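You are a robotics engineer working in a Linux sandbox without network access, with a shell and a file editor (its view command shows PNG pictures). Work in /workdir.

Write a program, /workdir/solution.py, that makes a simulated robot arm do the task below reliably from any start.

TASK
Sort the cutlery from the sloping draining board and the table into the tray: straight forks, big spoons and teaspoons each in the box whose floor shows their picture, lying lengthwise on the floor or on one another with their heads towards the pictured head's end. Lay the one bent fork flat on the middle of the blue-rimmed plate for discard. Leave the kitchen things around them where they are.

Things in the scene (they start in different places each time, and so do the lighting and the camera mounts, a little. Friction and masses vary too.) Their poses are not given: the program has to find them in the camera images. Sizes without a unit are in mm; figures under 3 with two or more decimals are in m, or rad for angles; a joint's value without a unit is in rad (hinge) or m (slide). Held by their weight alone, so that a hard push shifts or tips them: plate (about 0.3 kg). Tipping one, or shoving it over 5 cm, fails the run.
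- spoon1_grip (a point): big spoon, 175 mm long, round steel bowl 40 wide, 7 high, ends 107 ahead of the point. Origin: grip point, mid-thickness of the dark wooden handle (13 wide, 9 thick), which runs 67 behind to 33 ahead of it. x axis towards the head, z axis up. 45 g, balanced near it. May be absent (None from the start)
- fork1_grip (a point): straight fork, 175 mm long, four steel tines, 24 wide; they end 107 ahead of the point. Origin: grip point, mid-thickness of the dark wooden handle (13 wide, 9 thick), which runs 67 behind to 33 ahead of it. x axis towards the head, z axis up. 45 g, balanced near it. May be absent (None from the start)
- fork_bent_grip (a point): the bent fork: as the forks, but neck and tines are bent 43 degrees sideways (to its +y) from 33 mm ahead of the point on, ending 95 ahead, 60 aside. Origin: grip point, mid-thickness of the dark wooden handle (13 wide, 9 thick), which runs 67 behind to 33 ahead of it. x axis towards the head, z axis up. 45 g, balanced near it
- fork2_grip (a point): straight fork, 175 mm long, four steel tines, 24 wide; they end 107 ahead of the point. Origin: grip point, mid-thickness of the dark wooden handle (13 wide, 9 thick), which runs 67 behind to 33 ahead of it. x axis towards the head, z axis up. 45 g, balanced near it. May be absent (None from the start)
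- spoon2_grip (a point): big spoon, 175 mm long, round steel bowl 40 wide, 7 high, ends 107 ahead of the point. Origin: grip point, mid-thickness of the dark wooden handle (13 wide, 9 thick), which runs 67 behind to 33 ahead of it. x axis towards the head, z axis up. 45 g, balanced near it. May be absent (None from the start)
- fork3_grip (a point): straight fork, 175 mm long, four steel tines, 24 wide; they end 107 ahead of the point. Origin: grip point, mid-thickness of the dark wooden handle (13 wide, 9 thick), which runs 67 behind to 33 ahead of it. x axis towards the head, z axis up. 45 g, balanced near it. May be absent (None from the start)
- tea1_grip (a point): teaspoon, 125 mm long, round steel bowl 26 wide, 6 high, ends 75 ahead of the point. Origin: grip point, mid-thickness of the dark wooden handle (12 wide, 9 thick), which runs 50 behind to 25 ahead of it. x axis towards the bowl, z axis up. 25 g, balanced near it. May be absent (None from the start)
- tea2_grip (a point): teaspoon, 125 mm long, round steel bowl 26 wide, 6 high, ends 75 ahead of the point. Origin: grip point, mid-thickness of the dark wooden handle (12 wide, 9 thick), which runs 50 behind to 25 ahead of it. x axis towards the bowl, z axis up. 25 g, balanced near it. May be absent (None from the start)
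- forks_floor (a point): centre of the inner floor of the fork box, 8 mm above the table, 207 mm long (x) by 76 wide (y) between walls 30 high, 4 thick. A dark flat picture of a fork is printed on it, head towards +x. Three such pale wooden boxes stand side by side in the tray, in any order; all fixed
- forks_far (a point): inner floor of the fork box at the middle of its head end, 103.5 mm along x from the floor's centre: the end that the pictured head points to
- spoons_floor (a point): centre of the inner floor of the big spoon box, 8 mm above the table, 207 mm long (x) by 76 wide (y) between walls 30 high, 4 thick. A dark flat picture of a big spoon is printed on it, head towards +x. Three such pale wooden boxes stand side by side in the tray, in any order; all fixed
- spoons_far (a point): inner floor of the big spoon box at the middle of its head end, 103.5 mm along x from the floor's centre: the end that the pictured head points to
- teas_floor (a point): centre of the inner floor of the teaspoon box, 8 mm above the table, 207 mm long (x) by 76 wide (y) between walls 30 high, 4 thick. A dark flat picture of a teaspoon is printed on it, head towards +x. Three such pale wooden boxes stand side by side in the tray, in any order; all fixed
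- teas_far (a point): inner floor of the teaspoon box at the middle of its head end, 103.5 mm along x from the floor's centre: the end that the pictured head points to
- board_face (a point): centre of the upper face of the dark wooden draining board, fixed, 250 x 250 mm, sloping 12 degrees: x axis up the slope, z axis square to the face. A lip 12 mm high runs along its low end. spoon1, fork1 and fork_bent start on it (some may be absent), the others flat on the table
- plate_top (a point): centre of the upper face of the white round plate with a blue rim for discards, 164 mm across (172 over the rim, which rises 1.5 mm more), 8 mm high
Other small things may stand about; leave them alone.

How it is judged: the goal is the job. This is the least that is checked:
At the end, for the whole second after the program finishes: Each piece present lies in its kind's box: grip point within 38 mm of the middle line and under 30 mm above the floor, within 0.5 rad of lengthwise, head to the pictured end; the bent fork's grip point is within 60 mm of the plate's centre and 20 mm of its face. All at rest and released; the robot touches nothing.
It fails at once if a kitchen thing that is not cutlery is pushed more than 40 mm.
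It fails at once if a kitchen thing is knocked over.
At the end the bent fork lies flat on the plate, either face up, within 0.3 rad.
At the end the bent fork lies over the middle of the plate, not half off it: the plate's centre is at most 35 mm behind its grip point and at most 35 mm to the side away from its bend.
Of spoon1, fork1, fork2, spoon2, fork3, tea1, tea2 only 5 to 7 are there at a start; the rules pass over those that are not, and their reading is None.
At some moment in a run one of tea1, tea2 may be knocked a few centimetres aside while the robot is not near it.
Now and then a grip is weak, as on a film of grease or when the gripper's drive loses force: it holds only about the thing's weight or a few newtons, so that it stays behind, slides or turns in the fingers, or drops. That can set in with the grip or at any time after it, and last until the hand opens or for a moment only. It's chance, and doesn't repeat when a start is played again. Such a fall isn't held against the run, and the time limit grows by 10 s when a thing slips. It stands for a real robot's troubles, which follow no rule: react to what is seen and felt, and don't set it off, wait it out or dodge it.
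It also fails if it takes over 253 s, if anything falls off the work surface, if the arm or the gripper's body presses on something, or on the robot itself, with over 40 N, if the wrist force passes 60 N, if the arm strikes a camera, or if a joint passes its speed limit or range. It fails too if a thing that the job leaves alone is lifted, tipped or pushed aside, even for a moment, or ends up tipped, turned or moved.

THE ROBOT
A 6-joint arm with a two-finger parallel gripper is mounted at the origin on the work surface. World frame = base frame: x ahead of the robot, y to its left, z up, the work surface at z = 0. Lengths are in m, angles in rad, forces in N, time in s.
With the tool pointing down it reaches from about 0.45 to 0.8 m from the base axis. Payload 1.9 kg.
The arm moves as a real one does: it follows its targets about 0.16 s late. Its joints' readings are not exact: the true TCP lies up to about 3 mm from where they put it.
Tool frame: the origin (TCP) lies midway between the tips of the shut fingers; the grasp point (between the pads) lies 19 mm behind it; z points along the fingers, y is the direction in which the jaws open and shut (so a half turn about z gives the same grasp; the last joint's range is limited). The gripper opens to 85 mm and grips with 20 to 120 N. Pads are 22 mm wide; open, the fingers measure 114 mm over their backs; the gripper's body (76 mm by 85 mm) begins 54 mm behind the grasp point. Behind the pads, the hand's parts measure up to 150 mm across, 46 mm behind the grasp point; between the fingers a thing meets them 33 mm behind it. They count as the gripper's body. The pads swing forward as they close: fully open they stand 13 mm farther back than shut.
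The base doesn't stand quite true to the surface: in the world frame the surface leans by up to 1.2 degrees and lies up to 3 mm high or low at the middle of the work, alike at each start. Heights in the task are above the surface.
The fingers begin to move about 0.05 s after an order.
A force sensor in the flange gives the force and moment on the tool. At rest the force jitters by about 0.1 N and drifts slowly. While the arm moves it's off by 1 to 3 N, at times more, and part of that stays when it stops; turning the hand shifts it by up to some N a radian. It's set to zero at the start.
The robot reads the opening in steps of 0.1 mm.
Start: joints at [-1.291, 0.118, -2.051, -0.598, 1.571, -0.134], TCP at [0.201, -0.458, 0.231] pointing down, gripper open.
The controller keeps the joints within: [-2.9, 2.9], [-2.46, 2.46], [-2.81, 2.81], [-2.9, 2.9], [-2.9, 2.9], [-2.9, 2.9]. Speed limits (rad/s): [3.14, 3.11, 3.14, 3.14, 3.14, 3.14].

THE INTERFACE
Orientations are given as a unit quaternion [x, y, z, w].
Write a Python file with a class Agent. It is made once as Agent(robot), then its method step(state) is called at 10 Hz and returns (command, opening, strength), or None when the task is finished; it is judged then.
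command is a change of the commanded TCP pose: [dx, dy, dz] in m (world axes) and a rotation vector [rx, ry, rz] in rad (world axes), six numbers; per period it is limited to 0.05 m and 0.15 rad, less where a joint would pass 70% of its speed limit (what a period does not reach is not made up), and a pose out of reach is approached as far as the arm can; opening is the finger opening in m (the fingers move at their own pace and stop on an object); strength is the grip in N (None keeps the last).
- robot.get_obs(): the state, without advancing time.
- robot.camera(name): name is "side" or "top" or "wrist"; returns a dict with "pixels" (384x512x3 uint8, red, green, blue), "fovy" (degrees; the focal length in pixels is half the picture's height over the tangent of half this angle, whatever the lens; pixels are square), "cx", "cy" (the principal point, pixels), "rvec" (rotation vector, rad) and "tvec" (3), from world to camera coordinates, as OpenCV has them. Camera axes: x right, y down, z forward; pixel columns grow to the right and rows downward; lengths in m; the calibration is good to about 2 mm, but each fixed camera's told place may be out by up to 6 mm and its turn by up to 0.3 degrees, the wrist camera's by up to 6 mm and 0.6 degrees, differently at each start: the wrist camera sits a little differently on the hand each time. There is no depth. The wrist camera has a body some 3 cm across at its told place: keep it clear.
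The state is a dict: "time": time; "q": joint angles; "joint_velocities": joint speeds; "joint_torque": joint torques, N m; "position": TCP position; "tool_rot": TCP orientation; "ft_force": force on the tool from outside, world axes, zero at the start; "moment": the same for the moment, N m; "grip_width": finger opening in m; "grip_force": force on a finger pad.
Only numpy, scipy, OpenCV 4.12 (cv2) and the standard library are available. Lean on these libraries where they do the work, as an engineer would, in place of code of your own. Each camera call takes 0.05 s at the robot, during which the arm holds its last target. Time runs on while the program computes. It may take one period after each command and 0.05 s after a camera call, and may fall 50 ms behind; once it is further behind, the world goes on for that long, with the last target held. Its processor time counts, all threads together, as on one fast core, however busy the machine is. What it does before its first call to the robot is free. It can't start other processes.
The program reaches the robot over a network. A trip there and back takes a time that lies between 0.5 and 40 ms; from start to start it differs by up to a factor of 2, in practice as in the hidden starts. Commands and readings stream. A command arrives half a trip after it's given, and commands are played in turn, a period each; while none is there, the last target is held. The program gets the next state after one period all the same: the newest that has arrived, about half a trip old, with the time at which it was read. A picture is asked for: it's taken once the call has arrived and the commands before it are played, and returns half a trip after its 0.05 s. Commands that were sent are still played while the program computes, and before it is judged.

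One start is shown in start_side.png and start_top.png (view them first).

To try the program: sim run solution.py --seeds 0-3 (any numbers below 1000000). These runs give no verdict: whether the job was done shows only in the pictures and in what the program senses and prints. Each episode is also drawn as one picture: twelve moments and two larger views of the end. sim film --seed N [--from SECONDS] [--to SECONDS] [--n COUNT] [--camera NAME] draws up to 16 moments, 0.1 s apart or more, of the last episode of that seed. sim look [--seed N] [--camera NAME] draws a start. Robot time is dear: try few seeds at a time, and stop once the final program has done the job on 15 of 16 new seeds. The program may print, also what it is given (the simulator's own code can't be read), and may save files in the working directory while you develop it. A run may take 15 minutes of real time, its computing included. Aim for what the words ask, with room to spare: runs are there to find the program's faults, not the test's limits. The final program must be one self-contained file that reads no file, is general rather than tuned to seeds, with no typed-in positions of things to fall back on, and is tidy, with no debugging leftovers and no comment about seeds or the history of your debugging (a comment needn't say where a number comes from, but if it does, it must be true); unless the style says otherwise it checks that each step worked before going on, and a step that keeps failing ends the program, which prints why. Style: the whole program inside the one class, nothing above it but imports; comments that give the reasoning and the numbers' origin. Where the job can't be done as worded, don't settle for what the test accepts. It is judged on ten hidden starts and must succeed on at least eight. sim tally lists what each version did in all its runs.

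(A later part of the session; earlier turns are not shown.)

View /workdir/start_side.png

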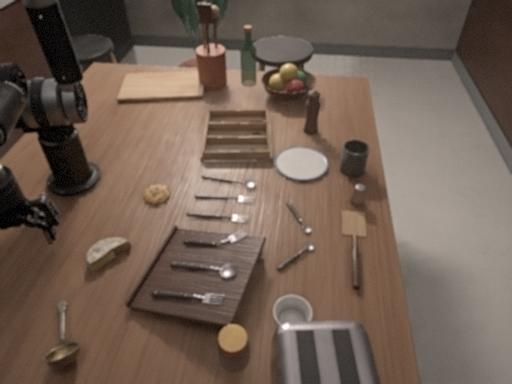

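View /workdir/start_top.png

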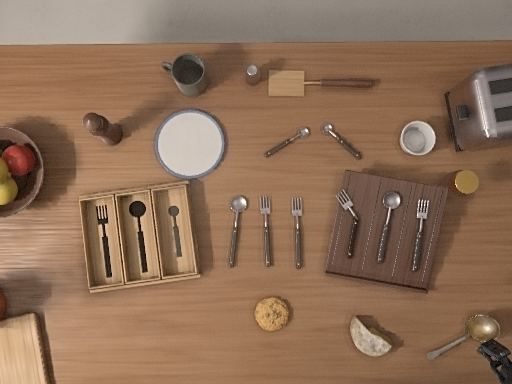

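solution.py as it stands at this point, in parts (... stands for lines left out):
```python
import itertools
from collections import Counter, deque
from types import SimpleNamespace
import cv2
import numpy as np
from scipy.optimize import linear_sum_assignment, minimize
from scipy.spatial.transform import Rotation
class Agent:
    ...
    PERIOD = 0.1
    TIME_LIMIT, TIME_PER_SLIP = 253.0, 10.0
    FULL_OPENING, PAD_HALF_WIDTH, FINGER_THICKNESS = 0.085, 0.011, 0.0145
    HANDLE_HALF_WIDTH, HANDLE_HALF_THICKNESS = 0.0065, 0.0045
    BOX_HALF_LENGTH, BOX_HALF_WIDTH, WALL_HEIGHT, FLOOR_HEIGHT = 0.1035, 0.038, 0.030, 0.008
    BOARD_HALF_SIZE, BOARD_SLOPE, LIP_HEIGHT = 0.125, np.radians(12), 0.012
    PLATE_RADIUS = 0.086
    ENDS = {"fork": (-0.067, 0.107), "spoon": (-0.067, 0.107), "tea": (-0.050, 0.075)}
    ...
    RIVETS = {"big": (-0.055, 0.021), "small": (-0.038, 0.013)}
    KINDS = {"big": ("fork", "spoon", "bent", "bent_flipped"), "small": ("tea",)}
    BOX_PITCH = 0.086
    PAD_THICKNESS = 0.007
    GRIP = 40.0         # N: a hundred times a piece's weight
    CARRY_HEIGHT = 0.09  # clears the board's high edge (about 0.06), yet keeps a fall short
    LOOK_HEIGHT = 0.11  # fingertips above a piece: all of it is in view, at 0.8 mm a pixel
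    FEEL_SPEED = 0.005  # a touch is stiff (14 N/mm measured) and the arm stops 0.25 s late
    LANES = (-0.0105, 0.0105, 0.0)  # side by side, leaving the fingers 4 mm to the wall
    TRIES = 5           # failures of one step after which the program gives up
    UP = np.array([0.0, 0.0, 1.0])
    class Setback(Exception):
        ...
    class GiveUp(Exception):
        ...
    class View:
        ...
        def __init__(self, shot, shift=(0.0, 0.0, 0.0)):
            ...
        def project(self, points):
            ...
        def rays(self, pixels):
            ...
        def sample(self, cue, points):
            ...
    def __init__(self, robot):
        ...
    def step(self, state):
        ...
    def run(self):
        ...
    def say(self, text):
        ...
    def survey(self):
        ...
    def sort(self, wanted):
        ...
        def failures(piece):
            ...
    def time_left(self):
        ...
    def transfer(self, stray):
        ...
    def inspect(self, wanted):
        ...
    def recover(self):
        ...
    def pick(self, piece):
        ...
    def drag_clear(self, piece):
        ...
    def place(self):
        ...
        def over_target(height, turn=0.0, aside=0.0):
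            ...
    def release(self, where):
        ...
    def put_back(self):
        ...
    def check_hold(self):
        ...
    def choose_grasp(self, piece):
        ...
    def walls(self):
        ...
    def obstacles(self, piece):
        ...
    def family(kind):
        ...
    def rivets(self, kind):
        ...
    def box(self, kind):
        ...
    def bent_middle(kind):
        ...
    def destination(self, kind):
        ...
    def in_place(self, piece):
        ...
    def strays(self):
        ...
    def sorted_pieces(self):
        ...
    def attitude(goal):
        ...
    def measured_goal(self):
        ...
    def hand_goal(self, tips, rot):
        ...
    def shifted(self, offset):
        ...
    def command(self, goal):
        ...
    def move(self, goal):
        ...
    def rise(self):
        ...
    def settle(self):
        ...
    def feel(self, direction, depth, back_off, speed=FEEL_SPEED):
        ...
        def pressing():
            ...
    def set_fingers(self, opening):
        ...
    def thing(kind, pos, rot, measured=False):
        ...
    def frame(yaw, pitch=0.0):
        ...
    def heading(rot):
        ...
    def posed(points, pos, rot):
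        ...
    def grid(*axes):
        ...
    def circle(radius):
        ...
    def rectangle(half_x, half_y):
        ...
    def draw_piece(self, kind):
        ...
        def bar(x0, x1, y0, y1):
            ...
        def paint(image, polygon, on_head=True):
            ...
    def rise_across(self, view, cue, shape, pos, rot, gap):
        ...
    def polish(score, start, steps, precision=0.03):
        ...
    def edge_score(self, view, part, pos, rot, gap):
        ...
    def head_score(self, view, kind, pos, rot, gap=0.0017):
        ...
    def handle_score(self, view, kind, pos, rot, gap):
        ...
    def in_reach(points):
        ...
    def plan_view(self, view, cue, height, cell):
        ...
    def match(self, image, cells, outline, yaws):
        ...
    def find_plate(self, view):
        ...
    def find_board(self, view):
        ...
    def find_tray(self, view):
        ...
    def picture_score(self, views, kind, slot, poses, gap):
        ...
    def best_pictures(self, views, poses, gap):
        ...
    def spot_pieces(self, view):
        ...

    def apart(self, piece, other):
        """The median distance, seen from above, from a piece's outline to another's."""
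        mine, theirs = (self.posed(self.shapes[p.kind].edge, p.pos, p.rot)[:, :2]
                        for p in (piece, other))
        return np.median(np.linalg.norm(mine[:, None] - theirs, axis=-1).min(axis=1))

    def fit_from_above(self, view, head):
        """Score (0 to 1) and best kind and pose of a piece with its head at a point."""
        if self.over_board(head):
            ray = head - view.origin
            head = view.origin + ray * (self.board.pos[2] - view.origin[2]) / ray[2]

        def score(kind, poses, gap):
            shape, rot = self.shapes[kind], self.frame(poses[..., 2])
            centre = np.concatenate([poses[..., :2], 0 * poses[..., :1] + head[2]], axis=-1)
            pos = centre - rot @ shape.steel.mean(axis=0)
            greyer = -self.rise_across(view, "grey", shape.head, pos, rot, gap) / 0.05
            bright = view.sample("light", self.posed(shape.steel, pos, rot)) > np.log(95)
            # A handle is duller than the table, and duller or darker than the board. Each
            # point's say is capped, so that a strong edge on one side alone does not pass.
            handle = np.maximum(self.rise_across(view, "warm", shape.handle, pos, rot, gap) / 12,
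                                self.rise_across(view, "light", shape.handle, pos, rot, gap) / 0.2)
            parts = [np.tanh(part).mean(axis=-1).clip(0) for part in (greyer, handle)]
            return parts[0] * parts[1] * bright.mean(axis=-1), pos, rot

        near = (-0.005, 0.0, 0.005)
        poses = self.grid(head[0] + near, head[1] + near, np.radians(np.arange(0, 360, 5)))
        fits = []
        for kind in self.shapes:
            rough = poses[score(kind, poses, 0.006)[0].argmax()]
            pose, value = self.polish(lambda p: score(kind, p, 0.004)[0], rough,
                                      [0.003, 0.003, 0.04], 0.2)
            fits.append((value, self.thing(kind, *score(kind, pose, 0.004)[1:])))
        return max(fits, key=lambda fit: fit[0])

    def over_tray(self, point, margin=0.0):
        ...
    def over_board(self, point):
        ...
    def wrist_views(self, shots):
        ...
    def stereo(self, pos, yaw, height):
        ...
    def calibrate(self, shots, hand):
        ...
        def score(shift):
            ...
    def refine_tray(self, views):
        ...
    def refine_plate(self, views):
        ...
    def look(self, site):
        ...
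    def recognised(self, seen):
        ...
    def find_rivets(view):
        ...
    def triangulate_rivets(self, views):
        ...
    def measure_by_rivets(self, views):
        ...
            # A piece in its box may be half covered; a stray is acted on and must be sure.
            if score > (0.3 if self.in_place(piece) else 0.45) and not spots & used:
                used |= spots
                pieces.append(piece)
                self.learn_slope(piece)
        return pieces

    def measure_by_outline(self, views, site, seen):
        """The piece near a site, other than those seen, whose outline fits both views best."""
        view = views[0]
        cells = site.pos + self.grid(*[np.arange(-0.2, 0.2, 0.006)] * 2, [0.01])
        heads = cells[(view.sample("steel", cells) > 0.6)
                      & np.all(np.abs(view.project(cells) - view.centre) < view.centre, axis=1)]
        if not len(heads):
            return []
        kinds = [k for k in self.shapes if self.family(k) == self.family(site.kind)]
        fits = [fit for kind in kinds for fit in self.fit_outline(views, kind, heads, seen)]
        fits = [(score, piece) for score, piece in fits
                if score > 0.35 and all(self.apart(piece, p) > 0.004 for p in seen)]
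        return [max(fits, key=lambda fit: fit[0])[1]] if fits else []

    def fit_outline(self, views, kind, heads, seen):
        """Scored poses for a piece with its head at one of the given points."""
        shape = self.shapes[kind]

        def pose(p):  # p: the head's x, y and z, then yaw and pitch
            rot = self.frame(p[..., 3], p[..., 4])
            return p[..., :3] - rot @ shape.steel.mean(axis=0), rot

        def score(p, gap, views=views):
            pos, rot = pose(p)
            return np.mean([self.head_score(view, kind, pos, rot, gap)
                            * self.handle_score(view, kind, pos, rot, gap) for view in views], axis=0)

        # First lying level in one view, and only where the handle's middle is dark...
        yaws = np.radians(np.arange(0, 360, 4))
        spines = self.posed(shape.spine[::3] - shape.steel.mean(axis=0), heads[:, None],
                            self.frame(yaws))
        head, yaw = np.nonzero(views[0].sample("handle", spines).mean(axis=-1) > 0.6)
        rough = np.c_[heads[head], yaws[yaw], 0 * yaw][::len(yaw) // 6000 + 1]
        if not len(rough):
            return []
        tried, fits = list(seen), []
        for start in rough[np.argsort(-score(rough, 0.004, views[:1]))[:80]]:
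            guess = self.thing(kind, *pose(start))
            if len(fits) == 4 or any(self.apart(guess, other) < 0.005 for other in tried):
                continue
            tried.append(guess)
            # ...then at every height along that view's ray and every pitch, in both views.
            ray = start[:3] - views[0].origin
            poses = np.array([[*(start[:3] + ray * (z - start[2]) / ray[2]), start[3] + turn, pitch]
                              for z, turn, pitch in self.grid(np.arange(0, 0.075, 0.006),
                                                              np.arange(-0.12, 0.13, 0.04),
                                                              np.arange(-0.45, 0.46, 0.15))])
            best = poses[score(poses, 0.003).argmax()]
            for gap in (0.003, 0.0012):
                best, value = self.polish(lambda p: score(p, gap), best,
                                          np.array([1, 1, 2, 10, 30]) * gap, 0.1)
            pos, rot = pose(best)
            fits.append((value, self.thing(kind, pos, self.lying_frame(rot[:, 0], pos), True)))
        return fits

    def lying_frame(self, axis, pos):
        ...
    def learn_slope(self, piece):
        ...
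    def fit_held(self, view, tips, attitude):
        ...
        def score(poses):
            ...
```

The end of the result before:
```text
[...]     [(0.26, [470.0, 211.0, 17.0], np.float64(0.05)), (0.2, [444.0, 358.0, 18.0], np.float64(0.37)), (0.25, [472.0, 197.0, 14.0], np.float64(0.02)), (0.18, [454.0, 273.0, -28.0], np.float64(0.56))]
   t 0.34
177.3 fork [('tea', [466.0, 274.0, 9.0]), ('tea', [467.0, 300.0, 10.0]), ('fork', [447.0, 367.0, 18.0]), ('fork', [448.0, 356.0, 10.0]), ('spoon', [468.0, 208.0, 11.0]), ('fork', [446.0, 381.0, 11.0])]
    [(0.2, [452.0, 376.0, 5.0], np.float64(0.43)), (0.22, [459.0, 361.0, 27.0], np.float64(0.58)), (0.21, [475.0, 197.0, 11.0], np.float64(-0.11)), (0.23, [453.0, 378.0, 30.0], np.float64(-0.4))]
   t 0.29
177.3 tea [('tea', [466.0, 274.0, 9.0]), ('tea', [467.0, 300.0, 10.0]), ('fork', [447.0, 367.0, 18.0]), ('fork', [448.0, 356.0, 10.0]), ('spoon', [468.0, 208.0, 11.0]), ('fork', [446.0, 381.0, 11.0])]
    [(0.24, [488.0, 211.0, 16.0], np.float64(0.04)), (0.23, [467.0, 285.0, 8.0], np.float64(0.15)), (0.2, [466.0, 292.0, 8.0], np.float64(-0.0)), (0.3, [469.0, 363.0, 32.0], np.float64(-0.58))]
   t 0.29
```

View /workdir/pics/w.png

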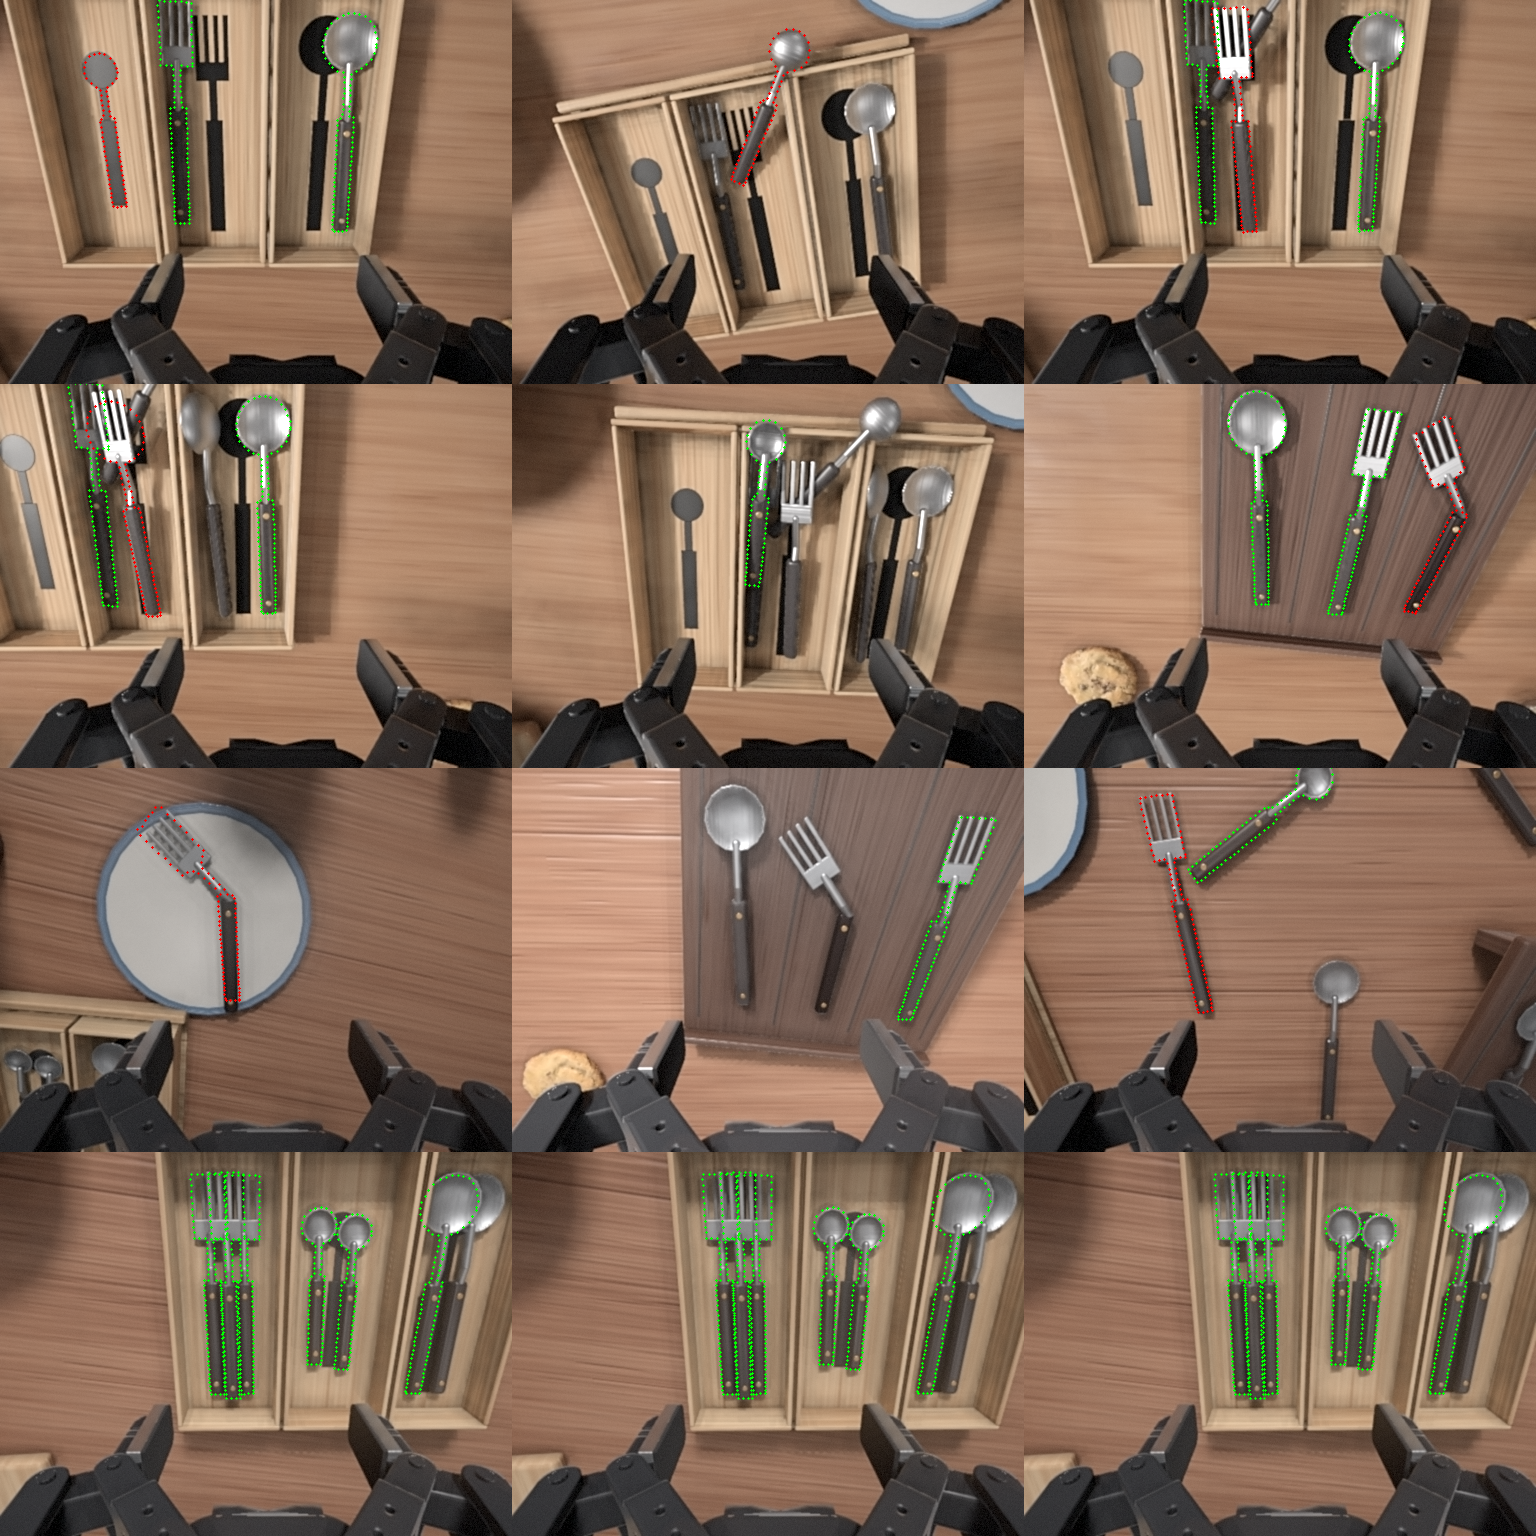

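```bash
cd /workdir; python3 - <<'E'
s=open('solution.py').read()
def rep(a,b):
    global s
    assert a in s,a
    s=s.replace(a,b)
def between(a,b,new):
    global s
    i=s.index(a); j=s.index(b,i); s=s[:i]+new+s[j:]
between('    def measure_by_outline','    def fit_outline','''    def measure_by_outline(self, views, site, seen):
        """Pieces near a site, other than those seen, whose outlines fit both views."""
        view = views[0]
        cells = site.pos + self.grid(*[np.arange(-0.2, 0.2, 0.006)] * 2, [0.01])
        heads = cells[(view.sample("steel", cells) > 0.6)
                      & np.all(np.abs(view.project(cells) - view.centre) < view.centre, axis=1)]
        if not len(heads):
            return []
        # The printed pictures have the same outlines, and the teaspoon's is as grey as steel.
        taken = seen + [
            self.thing(kind, self.box(kind) - np.mean(self.ENDS[kind]) * self.tray.rot[:, 0],
                       self.tray.rot) for kind in self.tray.order]
        # In the crowded tray, look only for the kind that is missed.
        kinds = [kind for kind in self.shapes if not self.over_tray(site.pos)
                 or self.family(kind) == self.family(site.kind)]
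        fits = [fit for kind in kinds for fit in self.fit_outline(views, kind, heads, taken)]
        found = []
        for score, piece in sorted(fits, key=lambda fit: -fit[0]):
            enough = 0.27 if self.over_board(piece.pos) else 0.4  # dark on dark scores less
            if score > enough and all(self.apart(piece, other, "spine") > 0.006
                                      for other in taken + found):
                found.append(piece)
        return found

''')
rep("def fit_outline(self, views, kind, heads, seen)","def fit_outline(self, views, kind, heads, taken)")
rep("tried, fits = list(seen), []","tried, fits = list(taken), []")
rep('''            return np.mean([self.head_score(view, kind, pos, rot, gap)
                            * self.handle_score(view, kind, pos, rot, gap) for view in views], axis=0)
''','''            fits = [self.head_score(view, kind, pos, rot, gap)
                    * self.handle_score(view, kind, pos, rot, gap) for view in views]
            return np.mean(fits, axis=0) * (1 - 0.3 * np.abs(p[..., 4]))  # level if in doubt
''')
between('    def apart','    def fit_from_above','''    def apart(self, piece, other, part="edge"):
        """The median distance, seen from above, from a part of one piece to that of another."""
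        mine, theirs = (self.posed(getattr(self.shapes[p.kind], part), p.pos, p.rot)[:, :2]
                        for p in (piece, other))
        return np.median(np.linalg.norm(mine[:, None] - theirs, axis=-1).min(axis=1))

''')
open('solution.py','w').write(s)
E
python3 t_out.py | grep -v "^    \["
cat > inj3.py <<'E'
Dev=Agent
class Agent(Dev):
    at=None; k=0; last=False
    rng=np.random.default_rng()
    def place(s):
        kind=s.held.kind; s.at=None
        if kind in s.tray.order and not s.last:
            s.at=(s.rng.uniform(s.tray.pos[1]-.15,s.box(kind)[1]-.03),None) if s.rng.random()<.7 else (None,s.rng.uniform(.2,1.1))
        s.last=False
        return (yield from Dev.place(s))
    def step(s,st):
        o=Dev.step(s,st)
        if o is not None and s.held and s.at is not None:
            y,a=s.at
            if (y is not None and st['position'][1]>y-.02) or (a is not None and abs(s.goal[1]-s.box(s.held.kind)[1])<.025 and s.goal[2]<.075 and abs(s.goal[3]-s.heading(s.tray.rot))<a):
                s.say('INJECT %s'%(s.at,)); s.at=None; s.k=2; s.last=True
        if s.k and o is not None: s.k-=1; o=(o[0],.017,o[2])
        return o
E
python3 mkdev.py 1 inj3.py; sim run dev.py --seeds 3 | grep -v "feel True\|array\|held 1"
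```

```text
43 tea [('spoon', [475.0, 174.0, 10.0]), ('fork', [476.0, 310.0, 10.0])]
   t 0.29
69.4 tea []
   t 0.24
82.1 fork [('spoon', [475.0, 174.0, 10.0]), ('fork', [476.0, 310.0, 10.0])]
   t 0.31
95.2 spoon [('spoon', [476.0, 174.0, 9.0]), ('fork', [476.0, 310.0, 10.0])]
   t 0.28
110.2 bent [('tea', [523.0, 313.0, 29.0])]
   t 0.52
85.1 bent [('spoon', [446.0, -224.0, 33.0]), ('fork', [436.0, -300.0, 33.0])]
   t 1.48
156 bent []
   t 1.74
123.2 spoon [('fork', [435.0, -392.0, 32.0])]
   t 1.66
40.6 fork [('tea', [658.0, -25.0, -1.0])]
   t 1.43
177.3 spoon [('tea', [466.0, 274.0, 9.0]), ('tea', [467.0, 300.0, 10.0]), ('fork', [447.0, 367.0, 18.0]), ('fork', [448.0, 356.0, 10.0]), ('spoon', [468.0, 208.0, 11.0]), ('fork', [446.0, 381.0, 11.0])]
   t 0.37
177.3 fork [('tea', [466.0, 274.0, 9.0]), ('tea', [467.0, 300.0, 10.0]), ('fork', [447.0, 367.0, 18.0]), ('fork', [448.0, 356.0, 10.0]), ('spoon', [468.0, 208.0, 11.0]), ('fork', [446.0, 381.0, 11.0])]
   t 0.31
177.3 tea [('tea', [466.0, 274.0, 9.0]), ('tea', [467.0, 300.0, 10.0]), ('fork', [447.0, 367.0, 18.0]), ('fork', [448.0, 356.0, 10.0]), ('spoon', [468.0, 208.0, 11.0]), ('fork', [446.0, 381.0, 11.0])]
   t 0.31
seed 3: stopped at 263.01 s: out of time (263.01 s, 4.09 s of it while the program computed)
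  peaks (forces smoothed over 0.04 s; joint_speed as a share of its limit): {'wrist_N': 26.65, 'joint_speed': 0.53}
  printed:
    shift [0.2 0.1 5.8] tray [0.4606 0.2533 0.0063] plate [0.7011 0.1269 0.002 ]
       8.8 s  7 pieces; boxes from right to left: ('fork', 'spoon', 'tea')
      11.3 s     see spoon [490  42  -3] y4 p-0 0.96 | fork [481 -24  -4] y-2 p0 0.98
    d/run_9220072281.pkl
      20.6 s  INJECT (None, 0.5251180950778853)
      20.9 s  the spoon slipped out of the fingers
      23.1 s     see spoon [437 242  22] y-28 p13 0.94
               grasp {'merit': 4.8, 'slide': -15.0, 'side': 2.0, 'opening': 30.0, 'wall_room': 6.0, 'clear': 10.0}
      28.4 s     feel False after 16.0 mm
      30.2 s     held 0.99 slide -15.5 pitch 0.06 w 11.9 F 41.6
      39.6 s     see spoon [441 243   8] y-0 p0 0.98*
      39.6 s  spoon put away
      42.1 s     see fork [481 -23  -4] y-2 p-0 0.99
      50.8 s  INJECT (None, 0.4683353600654325)
      51.2 s  the fork slipped out of the fingers
      53.4 s     see spoon [441 243   7] y-0 p0 0.86* | fork [443 162  21] y-31 p13 0.96
               grasp {'merit': 5.8, 'slide': -3.0, 'side': 0.0, 'opening': 25.0, 'wall_room': 6.1, 'clear': 10.0}
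      58.7 s     feel False after 16.0 mm
      69.7 s     see spoon [441 243   7] y-0 p-0 0.85* | fork [445 157   6] y1 p-0 0.96*
      69.7 s  fork put away
      73.4 s     see tea [682 -55  -3] y73 p-0 0.92 | tea [ 653 -154   -2] y-61 p-1 0.68
      81.9 s  INJECT (0.1565920742602654, None)
      82.3 s  the tea slipped out of the fingers
               outline [(0.47, 'tea', [452.0, 164.0, 10.0]), (0.13, 'tea', [629.0, 72.0, -7.0])]
      84.5 s     see spoon [441 242   7] y-0 p0 0.89* | tea [453 166   7] y173 p2 0.64 | fork [445 152   6] y-2 p-1 0.34*
               grasp {'merit': -6.4, 'slide': 0.0, 'side': -5.0, 'opening': 25.0, 'wall_room': 5.3, 'clear': 12.3}
      89.0 s  missed the tea's handle: grip 0.0 mm
      91.3 s     see spoon [443 242   6] y-0 p0 0.80* | tea [455 166   6] y175 p-0 0.89 | fork [446 152   6] y-1 p-0 0.86*
               grasp {'merit': -6.7, 'slide': 0.0, 'side': -5.0, 'opening': 25.0, 'wall_room': 5.7, 'clear': 13.2}
      94.2 s  missed the tea's handle: grip 0.0 mm
      96.5 s     see spoon [443 242   6] y-0 p0 0.74* | tea [455 166   6] y175 p0 0.90 | fork [447 152   6] y-1 p1 0.84*
               grasp {'merit': -6.6, 'slide': 0.0, 'side': -5.0, 'opening': 25.0, 'wall_room': 5.6, 'clear': 12.8}
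      99.4 s  missed the tea's handle: grip 0.0 mm
     106.2 s     see tea [ 654 -153   -4] y-61 p-1 0.96
     122.3 s     see tea [445 329   8] y1 p0 0.98* | spoon [441 243   7] y-0 p-0 0.90* | fork [444 153   5] y-1 p-1 0.61* | tea [453 168   6] y174 p0 0.57
     122.3 s  tea put away
     125.7 s     see fork [ 477 -222   32] y-10 p12 0.99 | bent [ 462 -300   31] y-15 p11 0.97 | spoon [ 448 -382   31] y-19 p12 0.55
     133.5 s  INJECT (0.11172976104756355, None)
     133.9 s  the fork slipped out of the fingers
               outline [(0.21, 'fork', [466.0, -307.0, 1.0]), (0.2, 'fork', [450.0, -311.0, -12.0]), (0.11, 'fork', [476.0, -315.0, 17.0]), (0.22, 'fork', [464.0, -309.0, 2.0])]
               outline [(0.13, 'spoon', [465.0, -309.0, 4.0]), (0.13, 'spoon', [472.0, -309.0, 12.0]), (0.02, 'spoon', [483.0, -208.0, 31.0]), (0.11, 'spoon', [421.0, -311.0, -44.0])]
               outline [(0.2, 'bent', [456.0, -299.0, 24.0]), (0.17, 'bent', [436.0, -300.0, 4.0]), (0.18, 'bent', [440.0, -300.0, 9.0]), (0.09, 'bent', [473.0, -312.0, 10.0])]
               outline [(0.04, 'bent_flipped', [437.0, -313.0, -19.0]), (0.02, 'bent_flipped', [529.0, -221.0, 28.0]), (0.02, 'bent_flipped', [457.0, -176.0, -6.0]), (0.02, 'bent_flipped', [525.0, -218.0, 25.0])]
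               outline [(0.23, 'tea', [465.0, -310.0, 4.0]), (0.19, 'tea', [452.0, -312.0, -11.0]), (0.13, 'tea', [434.0, -308.0, -37.0]), (0.2, 'tea', [490.0, -307.0, 27.0])]
     137.6 s     see 
     137.6 s  no loose piece where a tea was expected
     142.0 s     see bent [ 462 -299   31] y-15 p13 0.99 | spoon [ 448 -382   30] y-19 p12 0.83
     146.4 s  the bent slipped out of the fingers
     148.7 s     see bent [ 454 -296   29] y-15 p13 1.00 | spoon [ 448 -382   31] y-19 p12 0.82
     156.8 s     held 0.94 slide -0.6 pitch -0.08 w 11.4 F 43.4
     162.8 s     see bent [691 105   6] y10 p0 0.61*
     162.8 s  bent put away
     166.1 s     see spoon [ 448 -382   30] y-19 p12 0.90
     174.8 s  INJECT (0.19132731930317803, None)
     175.2 s  the spoon slipped out of the fingers
     177.4 s     see spoon [442 244   7] y-0 p1 0.95* | tea [446 329   9] y0 p2 0.79* | spoon [449 230  31] y-65 p20 0.76
               grasp {'merit': 6.8, 'slide': -15.0, 'side': 0.0, 'opening': 30.0, 'wall_room': 16.9, 'clear': 10.0}
     193.9 s     see tea [445 329   8] y1 p-0 0.82* | fork [444 153   6] y-0 p1 0.87* | spoon [442 268  10] y3 p1 0.78* | spoon [444 242   7] y1 p0 0.80* | tea [453 167   6] y175 p-1 0.76
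     193.9 s  spoon put away
     198.8 s     see tea [447 328   7] y1 p-0 0.84* | tea [455 166   6] y175 p0 0.91 | fork [446 152   6] y-1 p1 0.85* | spoon [446 240   6] y1 p0 0.75* | fork [447  52  -3] y-65 p-0 0.71
               grasp {'merit': -6.5, 'slide': 0.0, 'side': -5.0, 'opening': 25.0, 'wall_room': 5.6, 'clear': 12.9}
     201.7 s  missed the tea's handle: grip 0.0 mm
     208.3 s     see fork [447  54  -2] y-65 p-1 0.94 | tea [455 167   8] y175 p0 0.71
     216.4 s  INJECT (None, 0.33203603696792305)
     216.8 s  the fork slipped out of the fingers
     219.0 s     see tea [446 329   9] y1 p0 0.81* | fork [439 164  15] y-11 p0 0.91* | spoon [445 242   8] y1 p0 0.84* | spoon [443 268  11] y3 p2 0.78*
     219.0 s  no loose piece where a fork was expected
     221.1 s     see tea [445 329   9] y1 p0 0.84* | spoon [442 268  10] y3 p2 0.79* | spoon [444 242   7] y1 p0 0.83* | tea [478 166   6] y-6 p0 0.57
               outline [(0.48, 'tea', [450.0, 153.0, 13.0]), (0.37, 'tea', [466.0, 234.0, 46.0]), (0.31, 'tea', [469.0, 245.0, 24.0]), (0.34, 'tea', [467.0, 261.0, 25.0])]
     223.1 s     see tea [446 329   9] y1 p1 0.79* | fork [439 164  16] y-11 p1 0.91* | spoon [443 268  11] y3 p2 0.65* | tea [450 153  13] y-1 p-1 0.84
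               grasp {'merit': -9.8, 'slide': 2.0, 'side': 2.0, 'opening': 20.0, 'wall_room': 1.6, 'clear': 31.8}
     229.5 s  missed the tea's handle: grip 0.0 mm
               outline [(0.33, 'tea', [464.0, 236.0, 36.0]), (0.28, 'tea', [475.0, 254.0, 2.0]), (0.5, 'tea', [453.0, 153.0, 4.0]), (0.28, 'tea', [464.0, 245.0, 50.0])]
     231.8 s     see fork [439 164  16] y-11 p0 0.91* | spoon [445 242   7] y1 p-0 0.84* | tea [446 329   9] y1 p0 0.76* | spoon [443 268  11] y3 p1 0.70* | tea [453 153   4] y0 p3 0.80
               grasp {'merit': -10.2, 'slide': 0.0, 'side': 5.0, 'opening': 25.0, 'wall_room': 1.8, 'clear': 41.6}
     246.1 s     held 0.88 slide 1.2 pitch -0.10 w 11.3 F 43.6
     251.2 s     see tea [445 330   8] y1 p0 0.97* | fork [435 352  10] y3 p1 0.77 | spoon [444 242   6] y1 p1 0.82* | spoon [442 268   9] y3 p1 0.51*
     251.2 s  tea put away
     253.0 s     see tea [445 329   7] y1 p-0 0.96* | fork [435 352  10] y3 p1 0.81 | spoon [444 242   7] y1 p1 0.80* | spoon [442 268   9] y3 p1 0.51*
               grasp {'merit': -0.6, 'slide': 0.0, 'side': 0.0, 'opening': 20.0, 'wall_room': 0.1, 'clear': 35.0}
seed 3 drawn, picture: /workdir/pics/film_9_3.png
1 run
```

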